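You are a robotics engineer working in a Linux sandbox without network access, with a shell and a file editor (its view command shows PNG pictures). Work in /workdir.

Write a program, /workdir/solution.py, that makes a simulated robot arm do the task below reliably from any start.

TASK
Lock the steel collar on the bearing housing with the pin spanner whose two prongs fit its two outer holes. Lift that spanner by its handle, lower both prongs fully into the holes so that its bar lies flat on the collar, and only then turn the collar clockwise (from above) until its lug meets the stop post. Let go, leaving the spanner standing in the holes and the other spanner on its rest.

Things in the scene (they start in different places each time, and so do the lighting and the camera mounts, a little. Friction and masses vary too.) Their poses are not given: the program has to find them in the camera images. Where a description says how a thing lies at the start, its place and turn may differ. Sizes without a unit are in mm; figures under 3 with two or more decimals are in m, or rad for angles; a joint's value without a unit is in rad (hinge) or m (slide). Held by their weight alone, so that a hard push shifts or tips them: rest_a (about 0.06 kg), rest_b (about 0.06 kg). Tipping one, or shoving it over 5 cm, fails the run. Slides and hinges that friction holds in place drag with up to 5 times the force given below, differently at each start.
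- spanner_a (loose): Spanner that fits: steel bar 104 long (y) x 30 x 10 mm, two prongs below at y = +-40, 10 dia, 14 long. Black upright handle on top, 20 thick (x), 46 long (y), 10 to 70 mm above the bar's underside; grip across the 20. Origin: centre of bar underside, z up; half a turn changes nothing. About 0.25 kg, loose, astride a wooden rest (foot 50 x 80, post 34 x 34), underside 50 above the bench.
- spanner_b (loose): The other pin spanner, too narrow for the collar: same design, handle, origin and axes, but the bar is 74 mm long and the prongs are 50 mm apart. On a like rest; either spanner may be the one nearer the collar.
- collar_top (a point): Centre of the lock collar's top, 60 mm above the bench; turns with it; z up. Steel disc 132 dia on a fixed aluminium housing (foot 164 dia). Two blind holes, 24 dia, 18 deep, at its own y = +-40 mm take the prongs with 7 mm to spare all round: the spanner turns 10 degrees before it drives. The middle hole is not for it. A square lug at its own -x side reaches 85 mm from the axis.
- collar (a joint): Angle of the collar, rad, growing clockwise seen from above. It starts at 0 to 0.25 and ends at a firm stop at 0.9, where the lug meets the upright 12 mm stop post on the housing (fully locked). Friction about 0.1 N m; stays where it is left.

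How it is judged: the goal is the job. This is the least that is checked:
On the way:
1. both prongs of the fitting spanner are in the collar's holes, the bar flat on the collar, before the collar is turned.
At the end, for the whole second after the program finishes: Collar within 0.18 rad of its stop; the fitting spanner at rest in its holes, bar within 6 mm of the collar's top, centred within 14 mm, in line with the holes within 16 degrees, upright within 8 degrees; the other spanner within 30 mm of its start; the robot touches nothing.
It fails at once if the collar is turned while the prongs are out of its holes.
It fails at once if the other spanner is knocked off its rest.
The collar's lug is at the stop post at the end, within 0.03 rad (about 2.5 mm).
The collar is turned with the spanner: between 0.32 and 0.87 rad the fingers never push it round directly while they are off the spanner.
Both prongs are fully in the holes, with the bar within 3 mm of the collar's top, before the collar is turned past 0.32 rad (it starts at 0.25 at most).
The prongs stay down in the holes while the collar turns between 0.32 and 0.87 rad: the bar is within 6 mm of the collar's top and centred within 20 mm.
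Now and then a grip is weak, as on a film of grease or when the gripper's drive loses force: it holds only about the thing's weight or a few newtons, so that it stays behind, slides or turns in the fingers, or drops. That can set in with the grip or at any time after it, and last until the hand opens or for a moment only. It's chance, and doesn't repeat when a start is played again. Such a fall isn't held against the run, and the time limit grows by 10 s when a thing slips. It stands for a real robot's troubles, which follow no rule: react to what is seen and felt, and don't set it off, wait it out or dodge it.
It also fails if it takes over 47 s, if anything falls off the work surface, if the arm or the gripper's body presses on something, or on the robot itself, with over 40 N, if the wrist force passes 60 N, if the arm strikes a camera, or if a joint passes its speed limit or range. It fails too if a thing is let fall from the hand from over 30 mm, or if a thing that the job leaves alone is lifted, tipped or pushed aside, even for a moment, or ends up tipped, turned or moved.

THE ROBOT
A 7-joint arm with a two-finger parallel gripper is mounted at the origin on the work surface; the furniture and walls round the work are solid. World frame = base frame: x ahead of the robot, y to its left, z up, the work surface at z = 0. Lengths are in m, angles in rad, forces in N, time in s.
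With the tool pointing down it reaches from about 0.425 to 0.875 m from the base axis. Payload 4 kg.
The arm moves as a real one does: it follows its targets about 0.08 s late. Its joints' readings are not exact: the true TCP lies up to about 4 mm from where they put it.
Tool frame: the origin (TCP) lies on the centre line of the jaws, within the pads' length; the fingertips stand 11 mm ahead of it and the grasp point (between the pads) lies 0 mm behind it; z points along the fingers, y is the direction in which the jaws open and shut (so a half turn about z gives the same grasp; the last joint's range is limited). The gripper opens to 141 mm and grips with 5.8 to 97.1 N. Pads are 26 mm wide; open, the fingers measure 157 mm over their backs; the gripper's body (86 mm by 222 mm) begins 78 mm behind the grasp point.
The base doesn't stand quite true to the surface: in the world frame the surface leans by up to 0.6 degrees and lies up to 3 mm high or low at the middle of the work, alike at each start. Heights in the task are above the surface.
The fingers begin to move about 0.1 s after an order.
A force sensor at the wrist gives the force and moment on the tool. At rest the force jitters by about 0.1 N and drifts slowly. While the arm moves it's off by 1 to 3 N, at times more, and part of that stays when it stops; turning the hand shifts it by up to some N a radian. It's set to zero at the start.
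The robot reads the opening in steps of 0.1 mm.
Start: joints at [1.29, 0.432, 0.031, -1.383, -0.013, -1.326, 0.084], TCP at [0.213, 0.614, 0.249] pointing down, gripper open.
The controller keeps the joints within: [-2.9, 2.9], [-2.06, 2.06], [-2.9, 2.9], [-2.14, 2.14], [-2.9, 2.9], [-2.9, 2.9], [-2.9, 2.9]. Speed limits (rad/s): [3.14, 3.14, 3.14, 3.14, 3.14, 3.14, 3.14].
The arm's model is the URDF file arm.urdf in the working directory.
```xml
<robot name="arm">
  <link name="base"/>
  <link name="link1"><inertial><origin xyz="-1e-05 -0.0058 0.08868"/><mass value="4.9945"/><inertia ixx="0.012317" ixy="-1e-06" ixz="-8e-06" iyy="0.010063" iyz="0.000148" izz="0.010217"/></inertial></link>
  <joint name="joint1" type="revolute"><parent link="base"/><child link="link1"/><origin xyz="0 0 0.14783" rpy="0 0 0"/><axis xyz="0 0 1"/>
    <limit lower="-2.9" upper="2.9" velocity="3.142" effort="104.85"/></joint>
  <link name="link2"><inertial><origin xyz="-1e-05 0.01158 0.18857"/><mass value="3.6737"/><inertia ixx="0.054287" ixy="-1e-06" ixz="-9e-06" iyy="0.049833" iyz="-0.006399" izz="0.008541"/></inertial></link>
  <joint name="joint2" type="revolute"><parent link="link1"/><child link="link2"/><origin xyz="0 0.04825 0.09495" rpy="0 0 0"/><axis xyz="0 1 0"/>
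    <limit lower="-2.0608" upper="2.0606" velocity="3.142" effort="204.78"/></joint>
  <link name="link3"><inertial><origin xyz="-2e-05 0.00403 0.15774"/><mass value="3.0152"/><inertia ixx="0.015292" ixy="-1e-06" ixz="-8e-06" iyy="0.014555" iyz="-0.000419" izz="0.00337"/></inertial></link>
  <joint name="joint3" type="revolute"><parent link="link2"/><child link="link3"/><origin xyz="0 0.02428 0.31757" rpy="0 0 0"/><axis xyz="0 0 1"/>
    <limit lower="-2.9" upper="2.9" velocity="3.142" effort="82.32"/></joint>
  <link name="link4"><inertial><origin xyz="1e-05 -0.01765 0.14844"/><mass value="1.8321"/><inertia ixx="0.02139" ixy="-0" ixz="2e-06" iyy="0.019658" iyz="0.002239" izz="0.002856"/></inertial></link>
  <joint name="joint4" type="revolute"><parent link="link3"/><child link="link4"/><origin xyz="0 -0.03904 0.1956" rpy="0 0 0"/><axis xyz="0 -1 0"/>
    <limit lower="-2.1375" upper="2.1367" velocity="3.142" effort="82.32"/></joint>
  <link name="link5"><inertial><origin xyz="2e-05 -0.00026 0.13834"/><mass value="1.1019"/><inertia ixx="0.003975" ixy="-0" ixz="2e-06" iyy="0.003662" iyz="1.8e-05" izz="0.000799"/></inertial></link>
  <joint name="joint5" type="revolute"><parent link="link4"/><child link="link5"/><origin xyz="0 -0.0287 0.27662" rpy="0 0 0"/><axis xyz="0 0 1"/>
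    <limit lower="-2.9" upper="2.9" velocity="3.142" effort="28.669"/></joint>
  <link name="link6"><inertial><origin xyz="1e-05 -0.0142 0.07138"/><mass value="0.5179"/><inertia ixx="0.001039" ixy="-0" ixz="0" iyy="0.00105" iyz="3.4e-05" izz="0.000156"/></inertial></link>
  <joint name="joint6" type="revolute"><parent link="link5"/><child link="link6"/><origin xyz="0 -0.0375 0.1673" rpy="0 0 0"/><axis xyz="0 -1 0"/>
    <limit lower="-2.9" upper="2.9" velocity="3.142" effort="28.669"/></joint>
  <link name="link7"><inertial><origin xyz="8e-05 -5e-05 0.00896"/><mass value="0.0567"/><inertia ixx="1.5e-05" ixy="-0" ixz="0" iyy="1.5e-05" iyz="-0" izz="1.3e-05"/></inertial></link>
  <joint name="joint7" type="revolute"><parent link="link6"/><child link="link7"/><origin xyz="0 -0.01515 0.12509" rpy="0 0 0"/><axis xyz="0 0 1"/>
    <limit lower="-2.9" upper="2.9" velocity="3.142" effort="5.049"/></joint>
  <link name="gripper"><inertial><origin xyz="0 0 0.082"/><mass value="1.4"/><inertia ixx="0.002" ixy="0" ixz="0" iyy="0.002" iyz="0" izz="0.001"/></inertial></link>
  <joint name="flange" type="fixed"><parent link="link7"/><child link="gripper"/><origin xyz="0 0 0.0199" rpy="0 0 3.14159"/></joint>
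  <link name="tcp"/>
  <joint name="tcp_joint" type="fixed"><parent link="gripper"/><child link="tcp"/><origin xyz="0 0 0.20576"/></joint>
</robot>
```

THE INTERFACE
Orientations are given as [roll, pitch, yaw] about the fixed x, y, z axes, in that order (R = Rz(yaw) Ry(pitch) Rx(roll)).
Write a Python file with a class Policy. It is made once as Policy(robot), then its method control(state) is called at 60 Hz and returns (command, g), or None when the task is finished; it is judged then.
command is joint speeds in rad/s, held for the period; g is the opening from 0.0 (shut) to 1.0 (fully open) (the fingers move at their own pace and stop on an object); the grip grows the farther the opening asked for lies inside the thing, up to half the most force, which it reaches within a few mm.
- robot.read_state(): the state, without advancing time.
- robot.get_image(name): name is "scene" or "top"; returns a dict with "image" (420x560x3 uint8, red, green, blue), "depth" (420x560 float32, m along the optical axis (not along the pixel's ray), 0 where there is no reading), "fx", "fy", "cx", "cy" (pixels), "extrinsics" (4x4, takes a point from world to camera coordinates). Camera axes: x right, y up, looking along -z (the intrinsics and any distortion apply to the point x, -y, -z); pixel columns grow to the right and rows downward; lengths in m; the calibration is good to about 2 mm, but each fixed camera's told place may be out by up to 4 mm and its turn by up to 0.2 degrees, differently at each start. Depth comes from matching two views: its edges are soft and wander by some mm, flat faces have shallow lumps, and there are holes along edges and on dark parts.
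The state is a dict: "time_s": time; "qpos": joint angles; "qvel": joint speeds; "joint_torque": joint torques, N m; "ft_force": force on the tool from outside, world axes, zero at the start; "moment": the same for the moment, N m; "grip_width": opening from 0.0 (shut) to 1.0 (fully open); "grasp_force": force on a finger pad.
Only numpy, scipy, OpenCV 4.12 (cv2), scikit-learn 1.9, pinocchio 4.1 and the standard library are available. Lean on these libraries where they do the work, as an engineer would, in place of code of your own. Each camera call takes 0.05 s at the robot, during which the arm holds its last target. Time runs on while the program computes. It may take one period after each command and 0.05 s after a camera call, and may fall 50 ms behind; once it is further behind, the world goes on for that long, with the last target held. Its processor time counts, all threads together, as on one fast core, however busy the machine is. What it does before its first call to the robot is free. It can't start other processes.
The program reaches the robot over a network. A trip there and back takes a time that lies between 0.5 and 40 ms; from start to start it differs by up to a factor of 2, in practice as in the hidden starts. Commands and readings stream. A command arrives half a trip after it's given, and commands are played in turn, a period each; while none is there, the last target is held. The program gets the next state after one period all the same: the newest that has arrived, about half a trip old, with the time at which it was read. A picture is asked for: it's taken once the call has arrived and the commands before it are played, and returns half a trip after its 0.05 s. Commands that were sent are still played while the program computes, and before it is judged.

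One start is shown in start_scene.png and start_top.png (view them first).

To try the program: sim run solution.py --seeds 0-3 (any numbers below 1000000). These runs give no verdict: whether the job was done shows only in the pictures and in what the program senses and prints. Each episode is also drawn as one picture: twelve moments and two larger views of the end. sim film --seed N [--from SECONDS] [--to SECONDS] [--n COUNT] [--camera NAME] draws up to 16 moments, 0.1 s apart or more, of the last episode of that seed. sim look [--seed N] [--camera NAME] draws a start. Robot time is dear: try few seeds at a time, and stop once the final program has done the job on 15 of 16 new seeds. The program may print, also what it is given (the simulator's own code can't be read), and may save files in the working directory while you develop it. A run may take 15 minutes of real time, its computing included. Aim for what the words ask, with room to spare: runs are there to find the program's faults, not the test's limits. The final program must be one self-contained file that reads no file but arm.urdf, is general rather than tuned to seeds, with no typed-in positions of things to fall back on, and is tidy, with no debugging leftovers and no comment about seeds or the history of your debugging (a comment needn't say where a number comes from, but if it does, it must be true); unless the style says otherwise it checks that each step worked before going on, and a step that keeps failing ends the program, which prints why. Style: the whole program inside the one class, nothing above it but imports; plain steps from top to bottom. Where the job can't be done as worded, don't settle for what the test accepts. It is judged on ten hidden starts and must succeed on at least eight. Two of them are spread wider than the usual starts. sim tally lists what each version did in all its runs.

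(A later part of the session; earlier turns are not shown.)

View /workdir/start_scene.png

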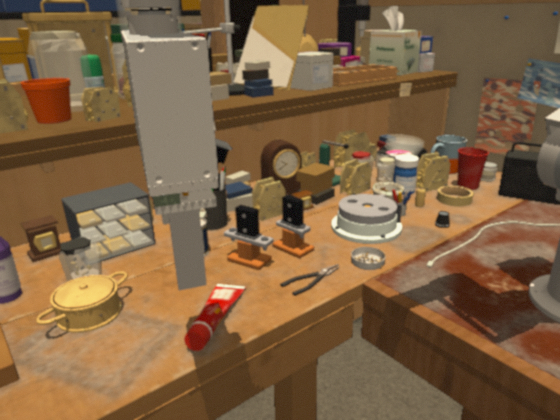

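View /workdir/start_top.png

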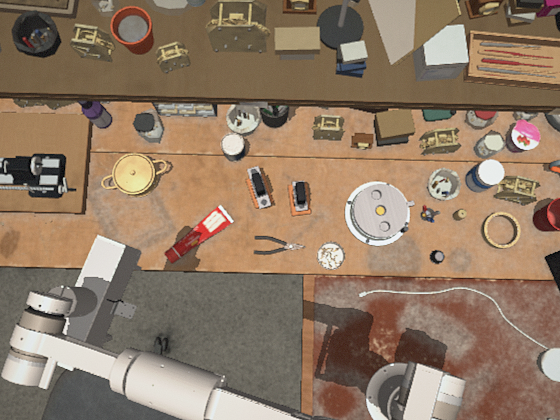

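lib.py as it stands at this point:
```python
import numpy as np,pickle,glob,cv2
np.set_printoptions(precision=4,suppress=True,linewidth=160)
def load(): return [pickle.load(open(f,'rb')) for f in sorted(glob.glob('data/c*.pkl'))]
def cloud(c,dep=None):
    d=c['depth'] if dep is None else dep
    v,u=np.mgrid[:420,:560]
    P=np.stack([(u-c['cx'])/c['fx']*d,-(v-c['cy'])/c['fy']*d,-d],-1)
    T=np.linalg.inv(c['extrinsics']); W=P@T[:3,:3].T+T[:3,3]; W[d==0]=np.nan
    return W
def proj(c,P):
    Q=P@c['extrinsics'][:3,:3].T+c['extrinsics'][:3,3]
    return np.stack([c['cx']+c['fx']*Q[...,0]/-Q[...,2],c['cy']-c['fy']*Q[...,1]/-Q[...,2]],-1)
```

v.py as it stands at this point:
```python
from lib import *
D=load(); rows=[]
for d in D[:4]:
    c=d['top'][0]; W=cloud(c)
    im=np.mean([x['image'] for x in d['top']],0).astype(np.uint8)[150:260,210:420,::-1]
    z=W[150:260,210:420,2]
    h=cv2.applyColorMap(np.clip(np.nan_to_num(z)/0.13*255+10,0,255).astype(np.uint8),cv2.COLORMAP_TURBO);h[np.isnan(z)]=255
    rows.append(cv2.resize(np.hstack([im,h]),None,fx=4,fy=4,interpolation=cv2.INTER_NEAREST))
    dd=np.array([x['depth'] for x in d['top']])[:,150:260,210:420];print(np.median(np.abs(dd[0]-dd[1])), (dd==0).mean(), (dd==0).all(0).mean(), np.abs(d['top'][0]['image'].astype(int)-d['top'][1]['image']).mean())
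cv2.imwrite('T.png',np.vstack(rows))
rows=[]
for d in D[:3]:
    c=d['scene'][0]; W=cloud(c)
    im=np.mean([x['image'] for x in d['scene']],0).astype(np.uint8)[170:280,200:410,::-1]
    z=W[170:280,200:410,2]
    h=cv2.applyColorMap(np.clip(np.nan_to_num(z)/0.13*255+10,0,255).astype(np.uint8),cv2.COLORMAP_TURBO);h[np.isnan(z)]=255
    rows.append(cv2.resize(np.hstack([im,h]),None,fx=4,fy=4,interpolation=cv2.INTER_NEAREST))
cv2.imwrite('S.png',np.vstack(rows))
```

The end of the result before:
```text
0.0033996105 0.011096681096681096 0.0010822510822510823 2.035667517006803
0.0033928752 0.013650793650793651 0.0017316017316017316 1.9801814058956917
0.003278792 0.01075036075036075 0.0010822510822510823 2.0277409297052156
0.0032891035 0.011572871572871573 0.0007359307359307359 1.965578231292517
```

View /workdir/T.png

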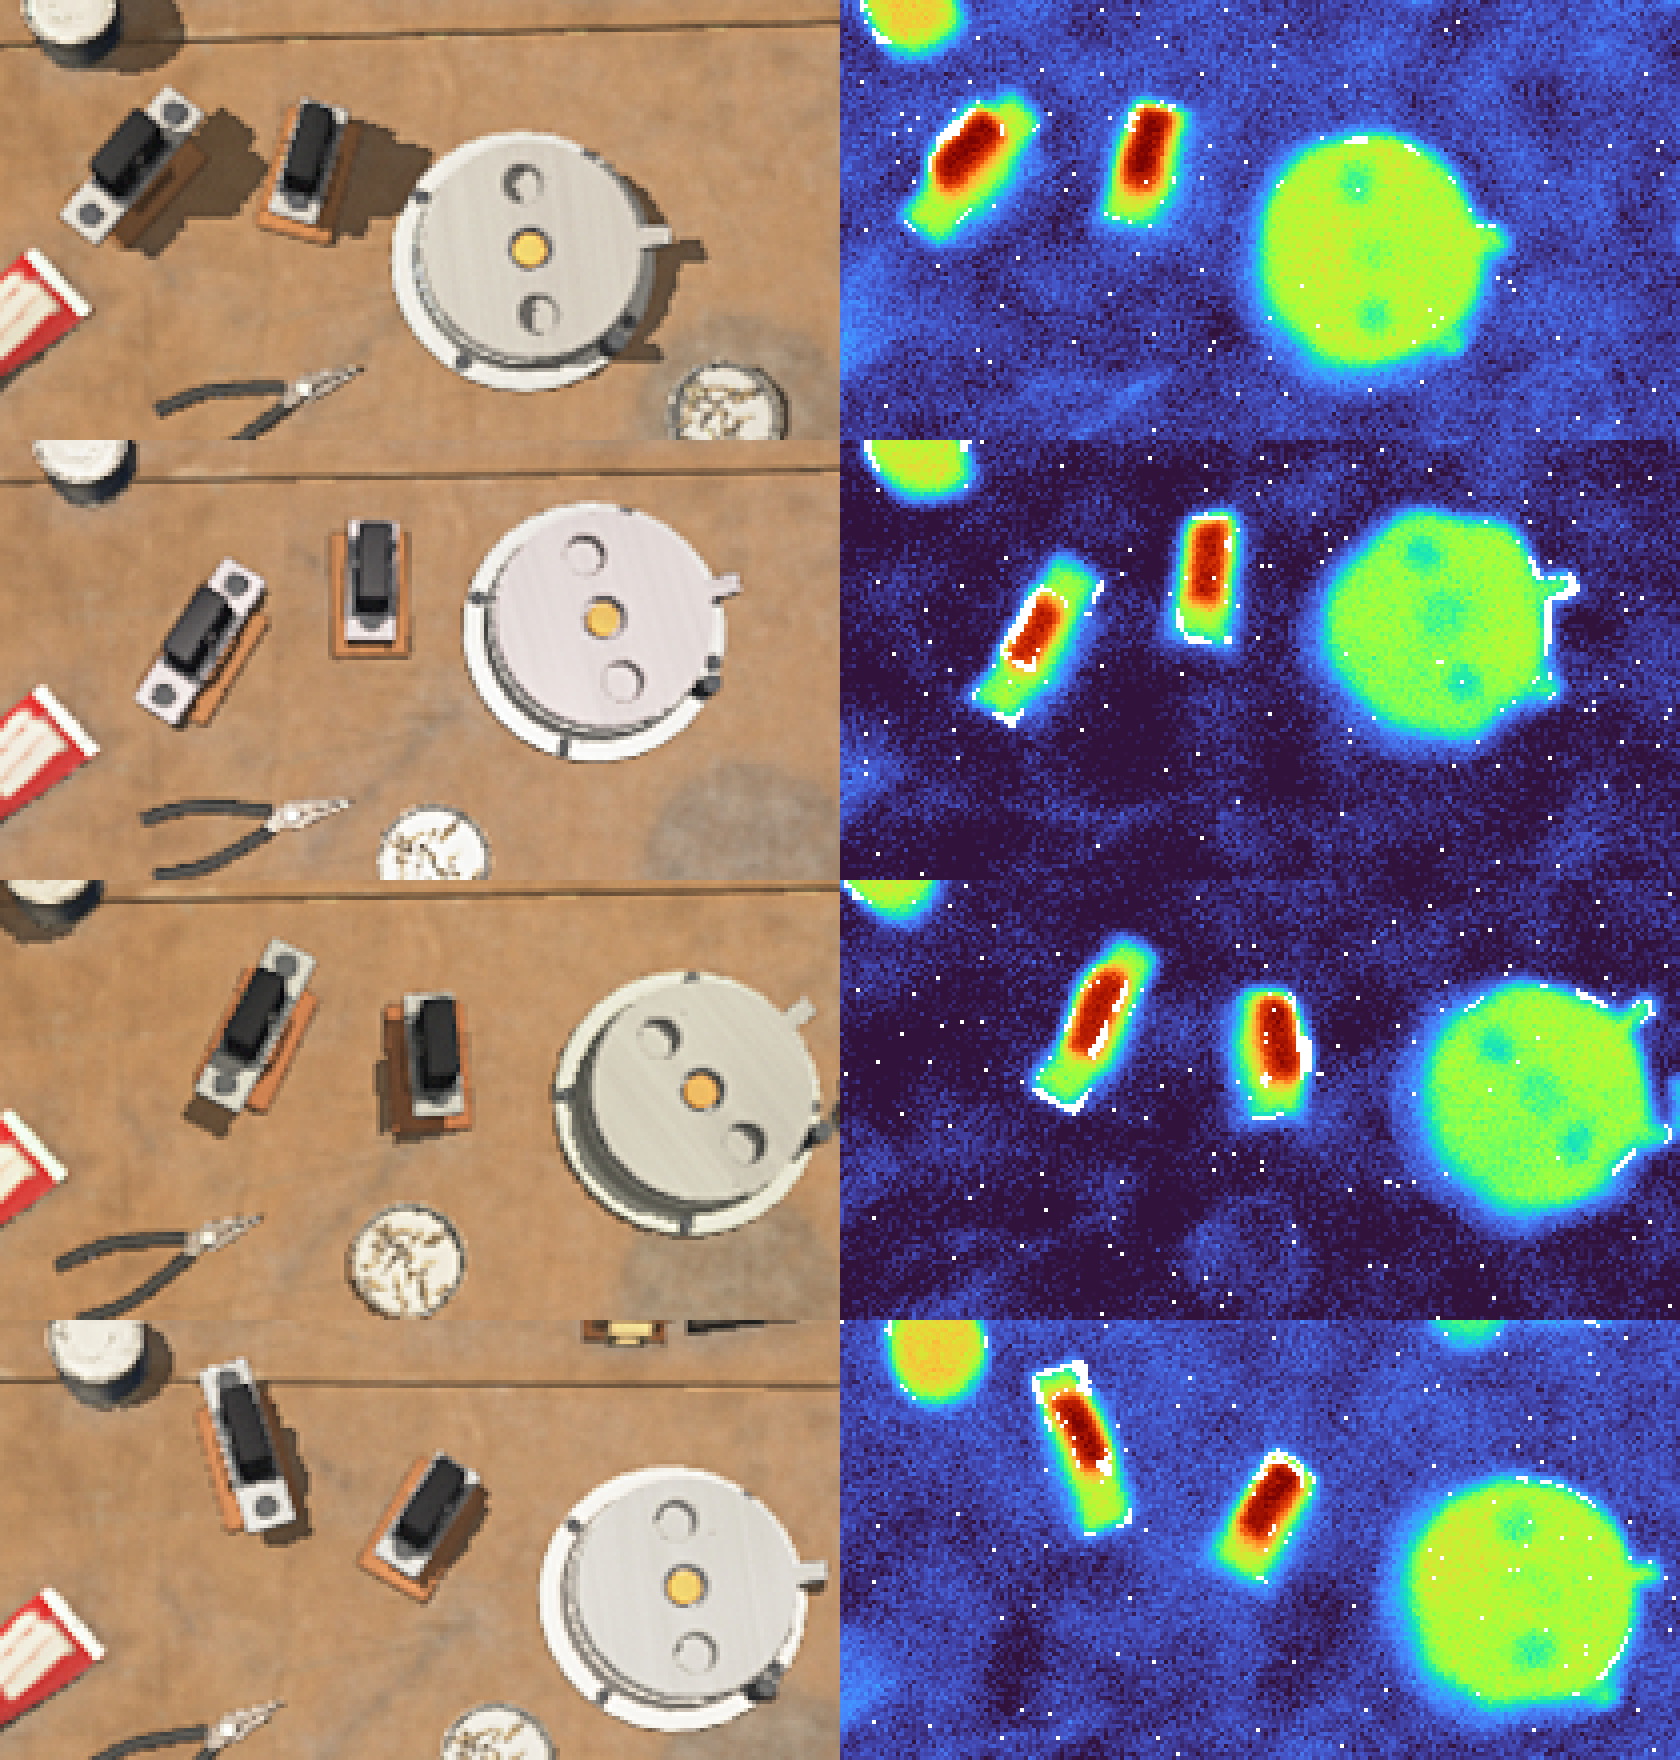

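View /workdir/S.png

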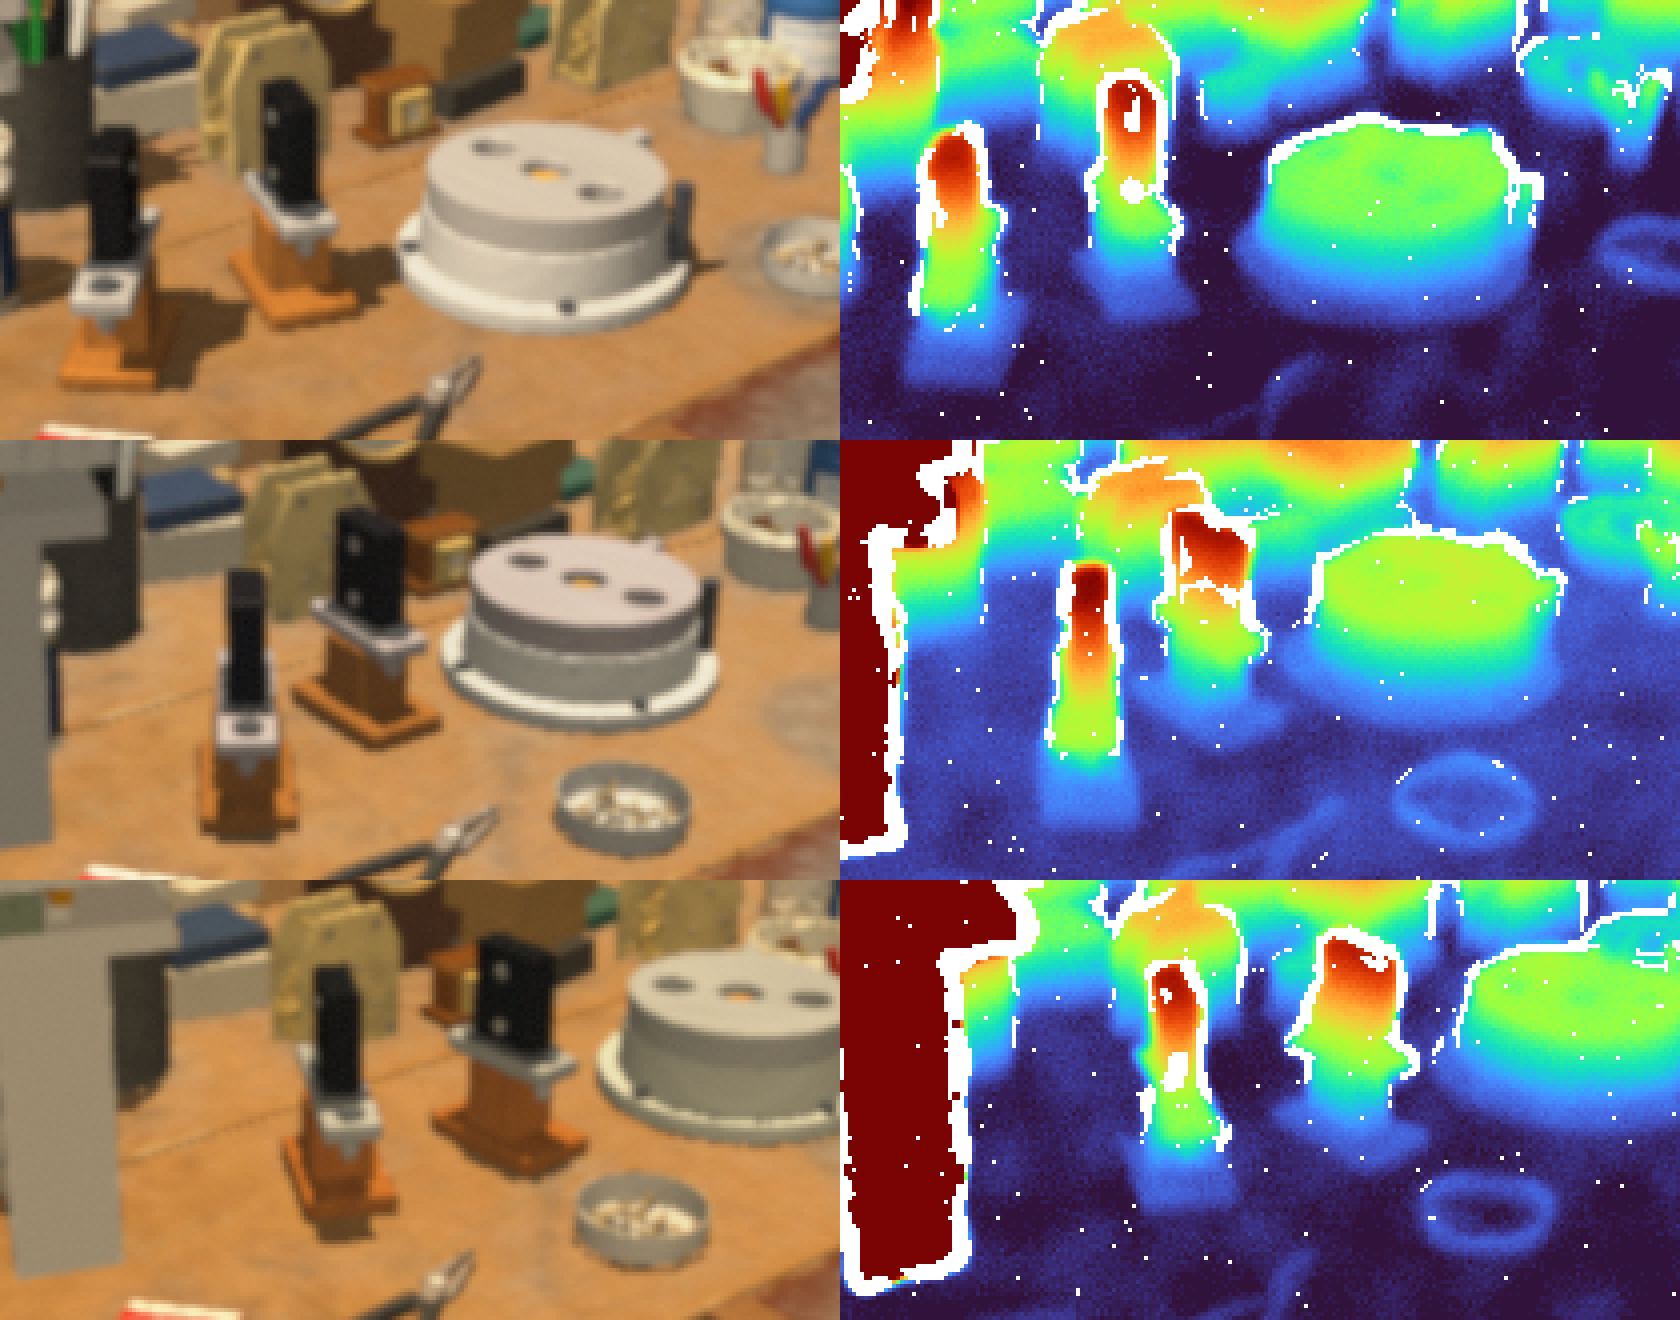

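```bash
cd /workdir; cat > v.py <<'E'
from lib import *
from scipy import ndimage as ni
D=load()
d=D[0]; H=np.zeros((300,600))
for n in('top','scene'):
    W=cloud(d[n][0]).reshape(-1,3);W=W[np.isfinite(W[:,0])]
    i=((0.9-W[:,0])/0.002).astype(int);j=((0.7-W[:,1])/0.002).astype(int);k=(i>=0)&(i<300)&(j>=0)&(j<600)
    np.maximum.at(H,(i[k],j[k]),W[k,2])
h=cv2.applyColorMap(np.clip(H/0.3*255,0,255).astype(np.uint8),cv2.COLORMAP_TURBO);h=cv2.resize(h,None,fx=2.5,fy=2.5)
for x in np.arange(.3,.9,.1): r=int((.9-x)/.0008);cv2.line(h,(0,r),(1500,r),(255,255,255),1);cv2.putText(h,'%.1f'%x,(0,r),0,.5,(255,255,255))
for y in np.arange(-.5,.7,.1): r=int((.7-y)/.0008);cv2.line(h,(r,0),(r,750),(255,255,255),1);cv2.putText(h,'%.1f'%y,(r,20),0,.5,(255,255,255))
cv2.imwrite('S.png',h)
rows=[]
for d in D[4:]:
    c=d['top'][0]; im=np.mean([x['image'] for x in d['top']],0).astype(np.uint8)
    x,y=np.meshgrid(np.arange(.66,.34,-.0008),np.arange(.42,-.2,-.0008),indexing='ij')
    uv=proj(c,np.stack([x,y,x*0+.06],-1)).astype(np.float32)
    rows.append(cv2.remap(im,uv[...,0],uv[...,1],cv2.INTER_CUBIC)[...,::-1])
cv2.imwrite('T.png',np.vstack([np.hstack(rows[:2]),np.hstack(rows[2:])]))
E
python3 v.py
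```

View /workdir/T.png

View /workdir/S.png

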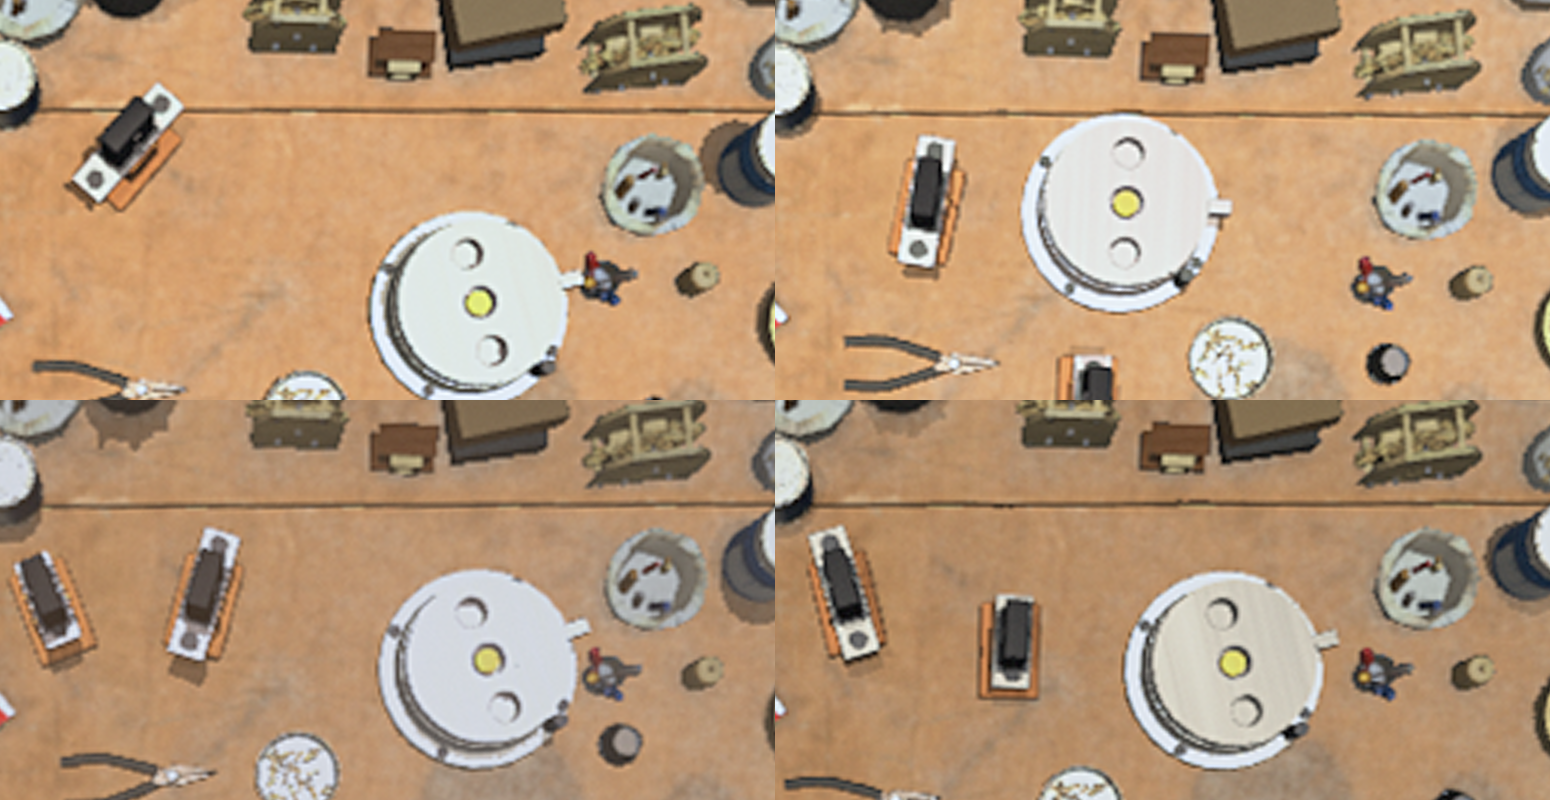

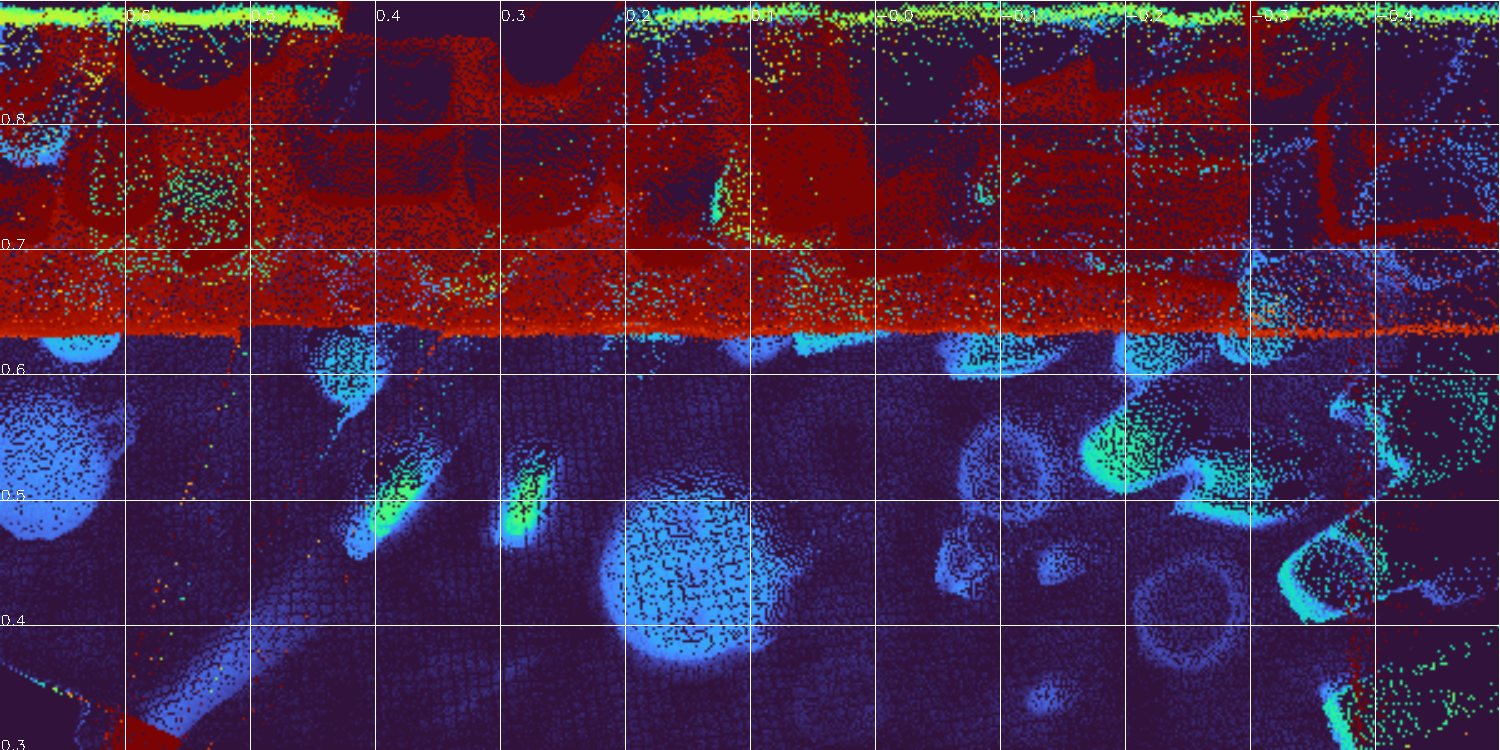

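```bash
cd /workdir; cat > v.py <<'E'
from lib import *
import pinocchio as pin
D=load()
m=pin.buildModelFromUrdf('arm.urdf');da=m.createData();pin.framesForwardKinematics(m,da,D[0]['state']['qpos']);M=da.oMf[m.getFrameId('tcp')];print(M)
im=np.full((900,1600,3),255,np.uint8)
for d in D:
  for n,col in(('top',(0,0,255)),('scene',(255,0,0))):
    W=cloud(d[n][0]).reshape(-1,3);W=W[np.isfinite(W[:,0])]
    L=(W-M.translation)@M.rotation
    L=L[(abs(L[:,:2])<.15).all(1)&(L[:,2]<.03)&(L[:,2]>-.41)]
    for k,o in((0,300),(1,900)):
        im[(L[:,2]*2000+830).astype(int),(L[:,k]*2000+o).astype(int)]=col
    S=W[(W[:,0]>.55)&(W[:,0]<.74)&(W[:,2]>0.0)&(W[:,2]<.44)&(abs(W[:,1]-.2)<.3)]
    im[(890-S[:,2]*2000).astype(int),((S[:,0]-.55)*2000+1210).astype(int)]=col
    S=S[(S[:,2]>.26)&(S[:,2]<.3)];print(n,np.percentile(S[:,0],[1,3]))
for r in range(30,900,100):im[r,:1200]=180
for r in range(0,1200,100):im[:,r]=180
for r in range(90,900,100):im[r,1210:]=180
for r in range(1210,1600,100):im[:,r]=180
cv2.imwrite('S.png',im)
E
python3 v.py
```

View /workdir/S.png

```text
  R =
    0.32948    0.944148 -0.00531263
   0.944158   -0.329491 -0.00126713
-0.00294682 -0.00459847   -0.999985
  p = 0.212135 0.615384 0.245907

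top [0.6373 0.6389]
scene [0.6304 0.6321]
top [0.6362 0.6374]
scene [0.6312 0.6322]
top [0.6327 0.6345]
scene [0.6316 0.635 ]
top [0.6365 0.6383]
scene [0.6271 0.6289]
top [0.6314 0.6328]
scene [0.6385 0.6452]
top [0.6304 0.632 ]
scene [0.626  0.6356]
top [0.6366 0.6383]
scene [0.6317 0.6345]
top [0.6356 0.6372]
scene [0.6353 0.6369]
```

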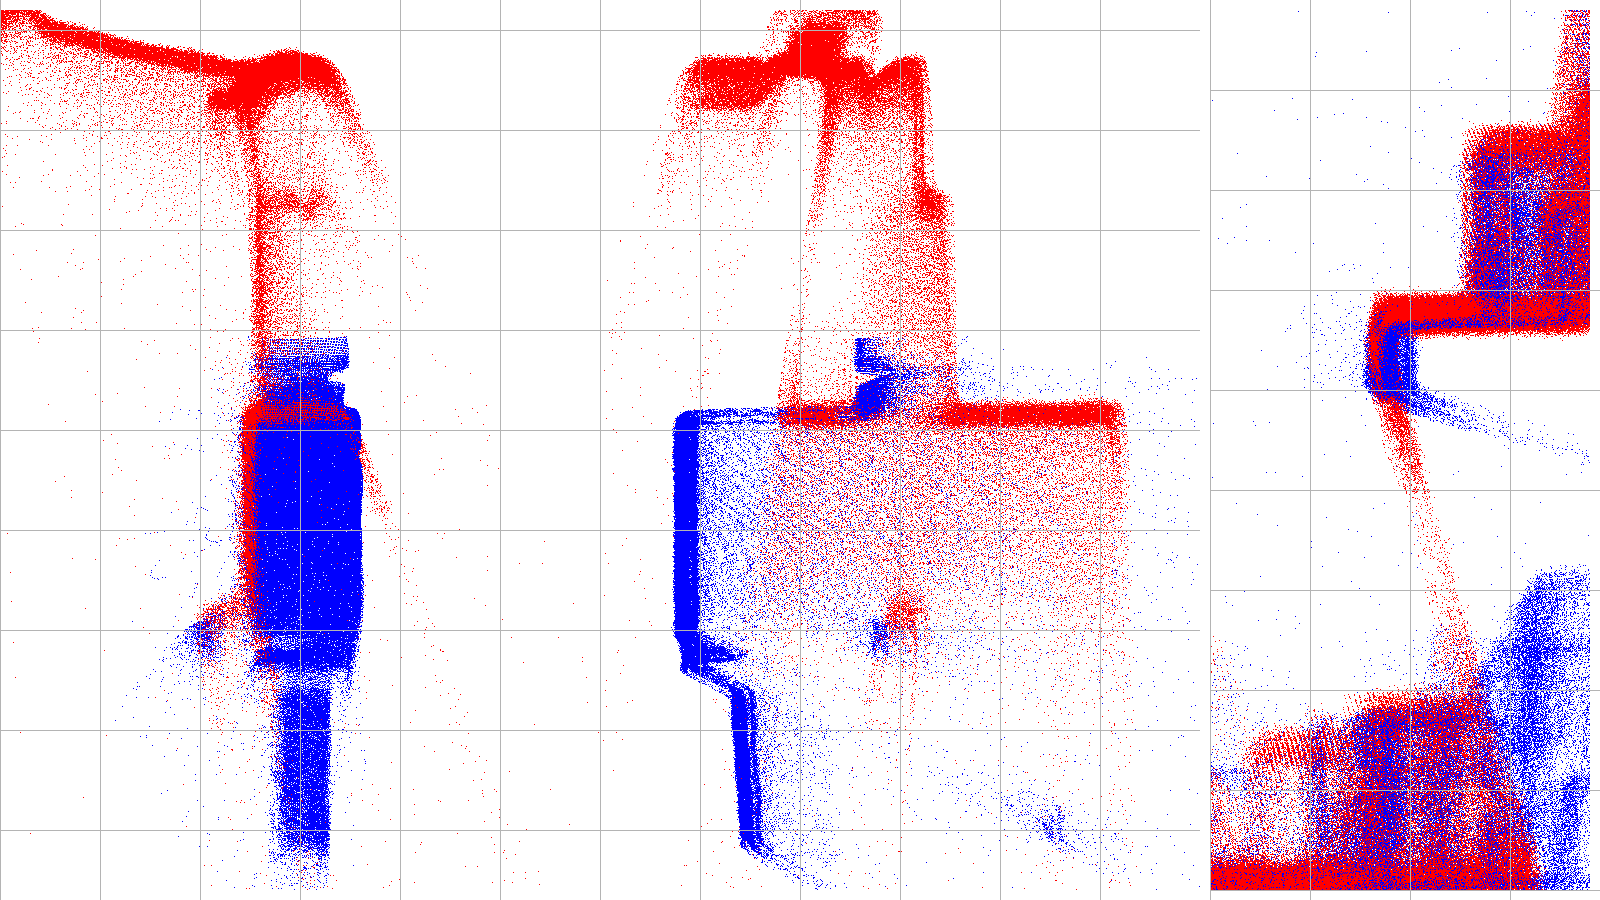

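```bash
cd /workdir; cat > v.py <<'E'
from lib import *
from scipy import ndimage as ni
import time
D=load()
def line(a,b,n,k):
    return np.c_[np.linspace(a,b,k),np.tile(n,(k,1))]
def ring(x,y,z,r,k,s):
    a=np.linspace(0,2*np.pi,k,endpoint=False);n=np.c_[np.cos(a),np.sin(a),0*a]
    return np.c_[[x,y,z]+r*n,s*n]
def both(e): return np.r_[e,e*[-1,-1,1,-1,-1,1]]
# x along the bar; normals point to the bright side
def spanner(h,p):
    return both(np.r_[line([h,-12,10],[h,12,10],[-1,0,0],8),line([26,15,10],[h-2,15,10],[0,-1,0],8),line([26,-15,10],[h-2,-15,10],[0,1,0],8),ring(p,0,10,7.5,12,1),
       line([-20,10,70],[20,10,70],[0,1,0],6),line([23,-7,70],[23,7,70],[1,0,0],3)])
collar=np.r_[both(ring(40,0,0,12,24,1)),ring(0,0,0,12,16,1),ring(0,0,0,66,40,-1),line([-5,-85,0],[5,-85,0],[0,1,0],4),line([6,-70,0],[6,-83,0],[-1,0,0],5),line([-6,-70,0],[-6,-83,0],[1,0,0],5)]
def place(P,poses):
    c,s=np.cos(poses[:,3,None]),np.sin(poses[:,3,None])
    return np.stack([c*P[:,0]-s*P[:,1],s*P[:,0]+c*P[:,1],0*c+P[:,2]],-1)+poses[:,None,:3]
def fit(c,E,pose,r,a,na):
    P=np.r_[E[:,:3]+1.8*E[:,3:],E[:,:3]-1.8*E[:,3:]]/1000
    for l in range(4):
        g=np.stack(np.meshgrid(np.linspace(-r,r,7),np.linspace(-r,r,7),[0],np.linspace(-a,a,na)),-1).reshape(-1,4)+pose
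        uv=proj(c,place(P,g)).astype(np.float32)
        v=cv2.remap(c['L'],uv,None,cv2.INTER_LINEAR)
        sc=np.tanh((v[:,:len(E)]-v[:,len(E):])/.4).mean(1)
        pose=g[sc.argmax()];r/=2.5;a=a/(na-1)*2.5;na=7
    return pose,sc.max()
tiles=[]
def tile(c,im,E,pose,R=.1):
    x,y=np.meshgrid(np.linspace(R,-R,400),np.linspace(R,-R,400),indexing='ij')
    uv0=proj(c,pose[:3]);s=8 if R<.08 else 5
    M=np.array([[s,0,200-s*uv0[0]],[0,s,200-s*uv0[1]]]);t=cv2.warpAffine(im,M,(400,400),flags=cv2.INTER_CUBIC)[...,::-1].copy()
    for u in proj(c,place(E[:,:3]/1000,pose[None])[0]): cv2.circle(t,tuple(np.round((u-uv0)*s+200).astype(int)),1,(0,255,0),-1)
    tiles.append(t)
for d in D:
    t0=time.time()
    c=d['top'][0];im=np.mean([x['image'] for x in d['top']],0).astype(np.float32);c['L']=np.log(im[...,2]+20)
    dep=np.array([x['depth'] for x in d['top']]);dep=dep.sum(0)/np.maximum((dep>0).sum(0),1)
    W=cloud(c,dep);r=np.hypot(W[...,0],W[...,1]);z=W[...,2]
    ok=(r>.25)&(r<.9);z0=np.median(z[ok&(abs(z)<.015)]);h=z-z0
    m=(ok&(abs(h-.055)<.02)).astype(np.uint8)
    m=cv2.morphologyEx(m,cv2.MORPH_CLOSE,np.ones((3,3)))
    dist=cv2.distanceTransform(m,cv2.DIST_L2,5)*dep/c['fx']
    i=np.unravel_index(dist.argmax(),dist.shape); p=W[i]
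    k=(m>0)&(np.hypot(W[...,0]-p[0],W[...,1]-p[1])<.075);p=W[k].mean(0)
    pose,sc=fit(c,collar,np.r_[p[:2],.06,0],.009,np.pi,61);print('collar',z0,dist.max(),p,pose,sc);tile(c,im.astype(np.uint8),collar,pose)
    lab,n=ni.label(ok&(abs(h-.115)<.022)&(im.max(-1)<110))
    for j in range(1,n+1):
        Q=W[lab==j]
        if 40<len(Q)<400:
            w,V=np.linalg.eigh(np.cov(Q[:,:2].T));p=np.r_[Q[:,:2].mean(0),.05,np.arctan(V[1,1]/V[0,1])]
            a=fit(c,spanner(52,40),p,.009,.4,11);b=fit(c,spanner(37,25),p,.009,.4,11);print('  ',len(Q),np.sqrt(w),p,a,b[1])
            if a[1]>b[1] and a[1]>.3:tile(c,im.astype(np.uint8),spanner(52,40),a[0],.07)
    print(time.time()-t0)
tiles+=[tiles[0]*0]*(-len(tiles)%4)
cv2.imwrite('T.png',np.vstack([np.hstack(tiles[i:i+4]) for i in range(0,len(tiles),4)]))
E
python3 v.py
```

View /workdir/T.png

```text
collar 0.003918624984094121 0.06575988624817879 [0.4396 0.1454 0.0609] [0.4426 0.1449 0.06   0.0717] 0.57736254
   142 [0.0047 0.0135] [ 0.4966  0.2794  0.05   -0.3145] (array([ 0.4894,  0.2799,  0.05  , -0.2565]), np.float32(0.27595785)) 0.5138803
   178 [0.0063 0.0127] [ 0.4982  0.3829  0.05   -0.8009] (array([ 0.5014,  0.3845,  0.05  , -0.707 ]), np.float32(0.7221707)) 0.41016528
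0.21273207664489746
collar -0.002229757537187238 0.06472324790439776 [0.4822 0.1035 0.0537] [0.4863 0.1005 0.06   0.2606] 0.47322953
   146 [0.0051 0.0135] [ 0.5115  0.2449  0.05   -0.1578] (array([ 0.509 ,  0.2421,  0.05  , -0.0778]), np.float32(0.31452873)) 0.56426024
   136 [0.0056 0.0111] [ 0.4729  0.3472  0.05   -0.5559] (array([ 0.4752,  0.3454,  0.05  , -0.5812]), np.float32(0.737687)) 0.51120603
0.1378769874572754
collar -0.003169282697195408 0.06462778798402204 [0.4478 0.0403 0.053 ] [0.4511 0.0378 0.06   0.6465] 0.5672463
   181 [0.0056 0.0139] [ 0.4934  0.3012  0.05   -0.4421] (array([ 0.4948,  0.3017,  0.05  , -0.4888]), np.float32(0.6283645)) 0.3459367
   179 [0.0058 0.013 ] [0.4748 0.1979 0.05   0.1441] (array([0.4719, 0.1984, 0.05  , 0.0365]), np.float32(0.28481388)) 0.5267542
0.1391160488128662
collar 0.003676836651898774 0.06581589801105685 [0.4493 0.0702 0.0603] [0.4555 0.067  0.06   0.1153] 0.47565618
   141 [0.0048 0.0131] [0.5363 0.331  0.05   0.3506] (array([0.5386, 0.3294, 0.05  , 0.2958]), np.float32(0.7511534)) 0.52633345
   169 [0.0057 0.0127] [ 0.4946  0.2212  0.05   -0.557 ] (array([ 0.4937,  0.2221,  0.05  , -0.5156]), np.float32(0.33200818)) 0.5407213
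0.15134978294372559
collar 0.0076219028955808454 0.06376532697142409 [0.4148 0.0386 0.0625] [0.4189 0.0358 0.06   0.2455] 0.62009156
   162 [0.006  0.0127] [ 0.5391  0.3177  0.05   -0.7339] (array([ 0.5463,  0.3177,  0.05  , -0.7223]), np.float32(0.72141767)) 0.5458498
   151 [0.0049 0.0132] [ 0.5236  0.5157  0.05   -0.3129] (array([ 0.5196,  0.509 ,  0.05  , -0.5805]), np.float32(0.28832623)) 0.62002015
0.16506099700927734
collar -0.0022026380780173493 0.0635848138275865 [0.4952 0.1398 0.0545] [ 0.4993  0.1382  0.06   -0.0512] 0.4841262
   150 [0.0046 0.0139] [ 0.5001  0.3005  0.05   -0.2097] (array([ 0.4991,  0.2989,  0.05  , -0.1625]), np.float32(0.7719236)) 0.5723896
   164 [0.0049 0.0143] [0.3377 0.1691 0.05   0.0527] (array([ 0.3374,  0.1696,  0.05  , -0.1015]), np.float32(0.2804559)) 0.6513659
0.1418311595916748
collar -0.0012305897100014507 0.06519891047742285 [0.4497 0.0314 0.0537] [0.4529 0.0287 0.06   0.3396] 0.56772
   146 [0.005 0.013] [ 0.5041  0.2587  0.05   -0.3861] (array([ 0.5045,  0.2567,  0.05  , -0.298 ]), np.float32(0.7290301)) 0.4718618
   144 [0.005  0.0133] [0.4951 0.3815 0.05   0.409 ] (array([0.4979, 0.3817, 0.05  , 0.4009]), np.float32(0.32012826)) 0.5814302
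0.12698674201965332
collar 0.002851754710650578 0.06421447686646539 [0.4487 0.0566 0.0598] [0.4509 0.0518 0.06   0.2455] 0.5248913
   144 [0.0049 0.0126] [0.5056 0.3662 0.05   0.3056] (array([0.5058, 0.3648, 0.05  , 0.2861]), np.float32(0.8094663)) 0.5933695
   149 [0.0049 0.0127] [ 0.4663  0.2291  0.05   -0.0645] (array([ 0.4643,  0.2316,  0.05  , -0.0532]), np.float32(0.26545528)) 0.5775646
0.14081120491027832
```

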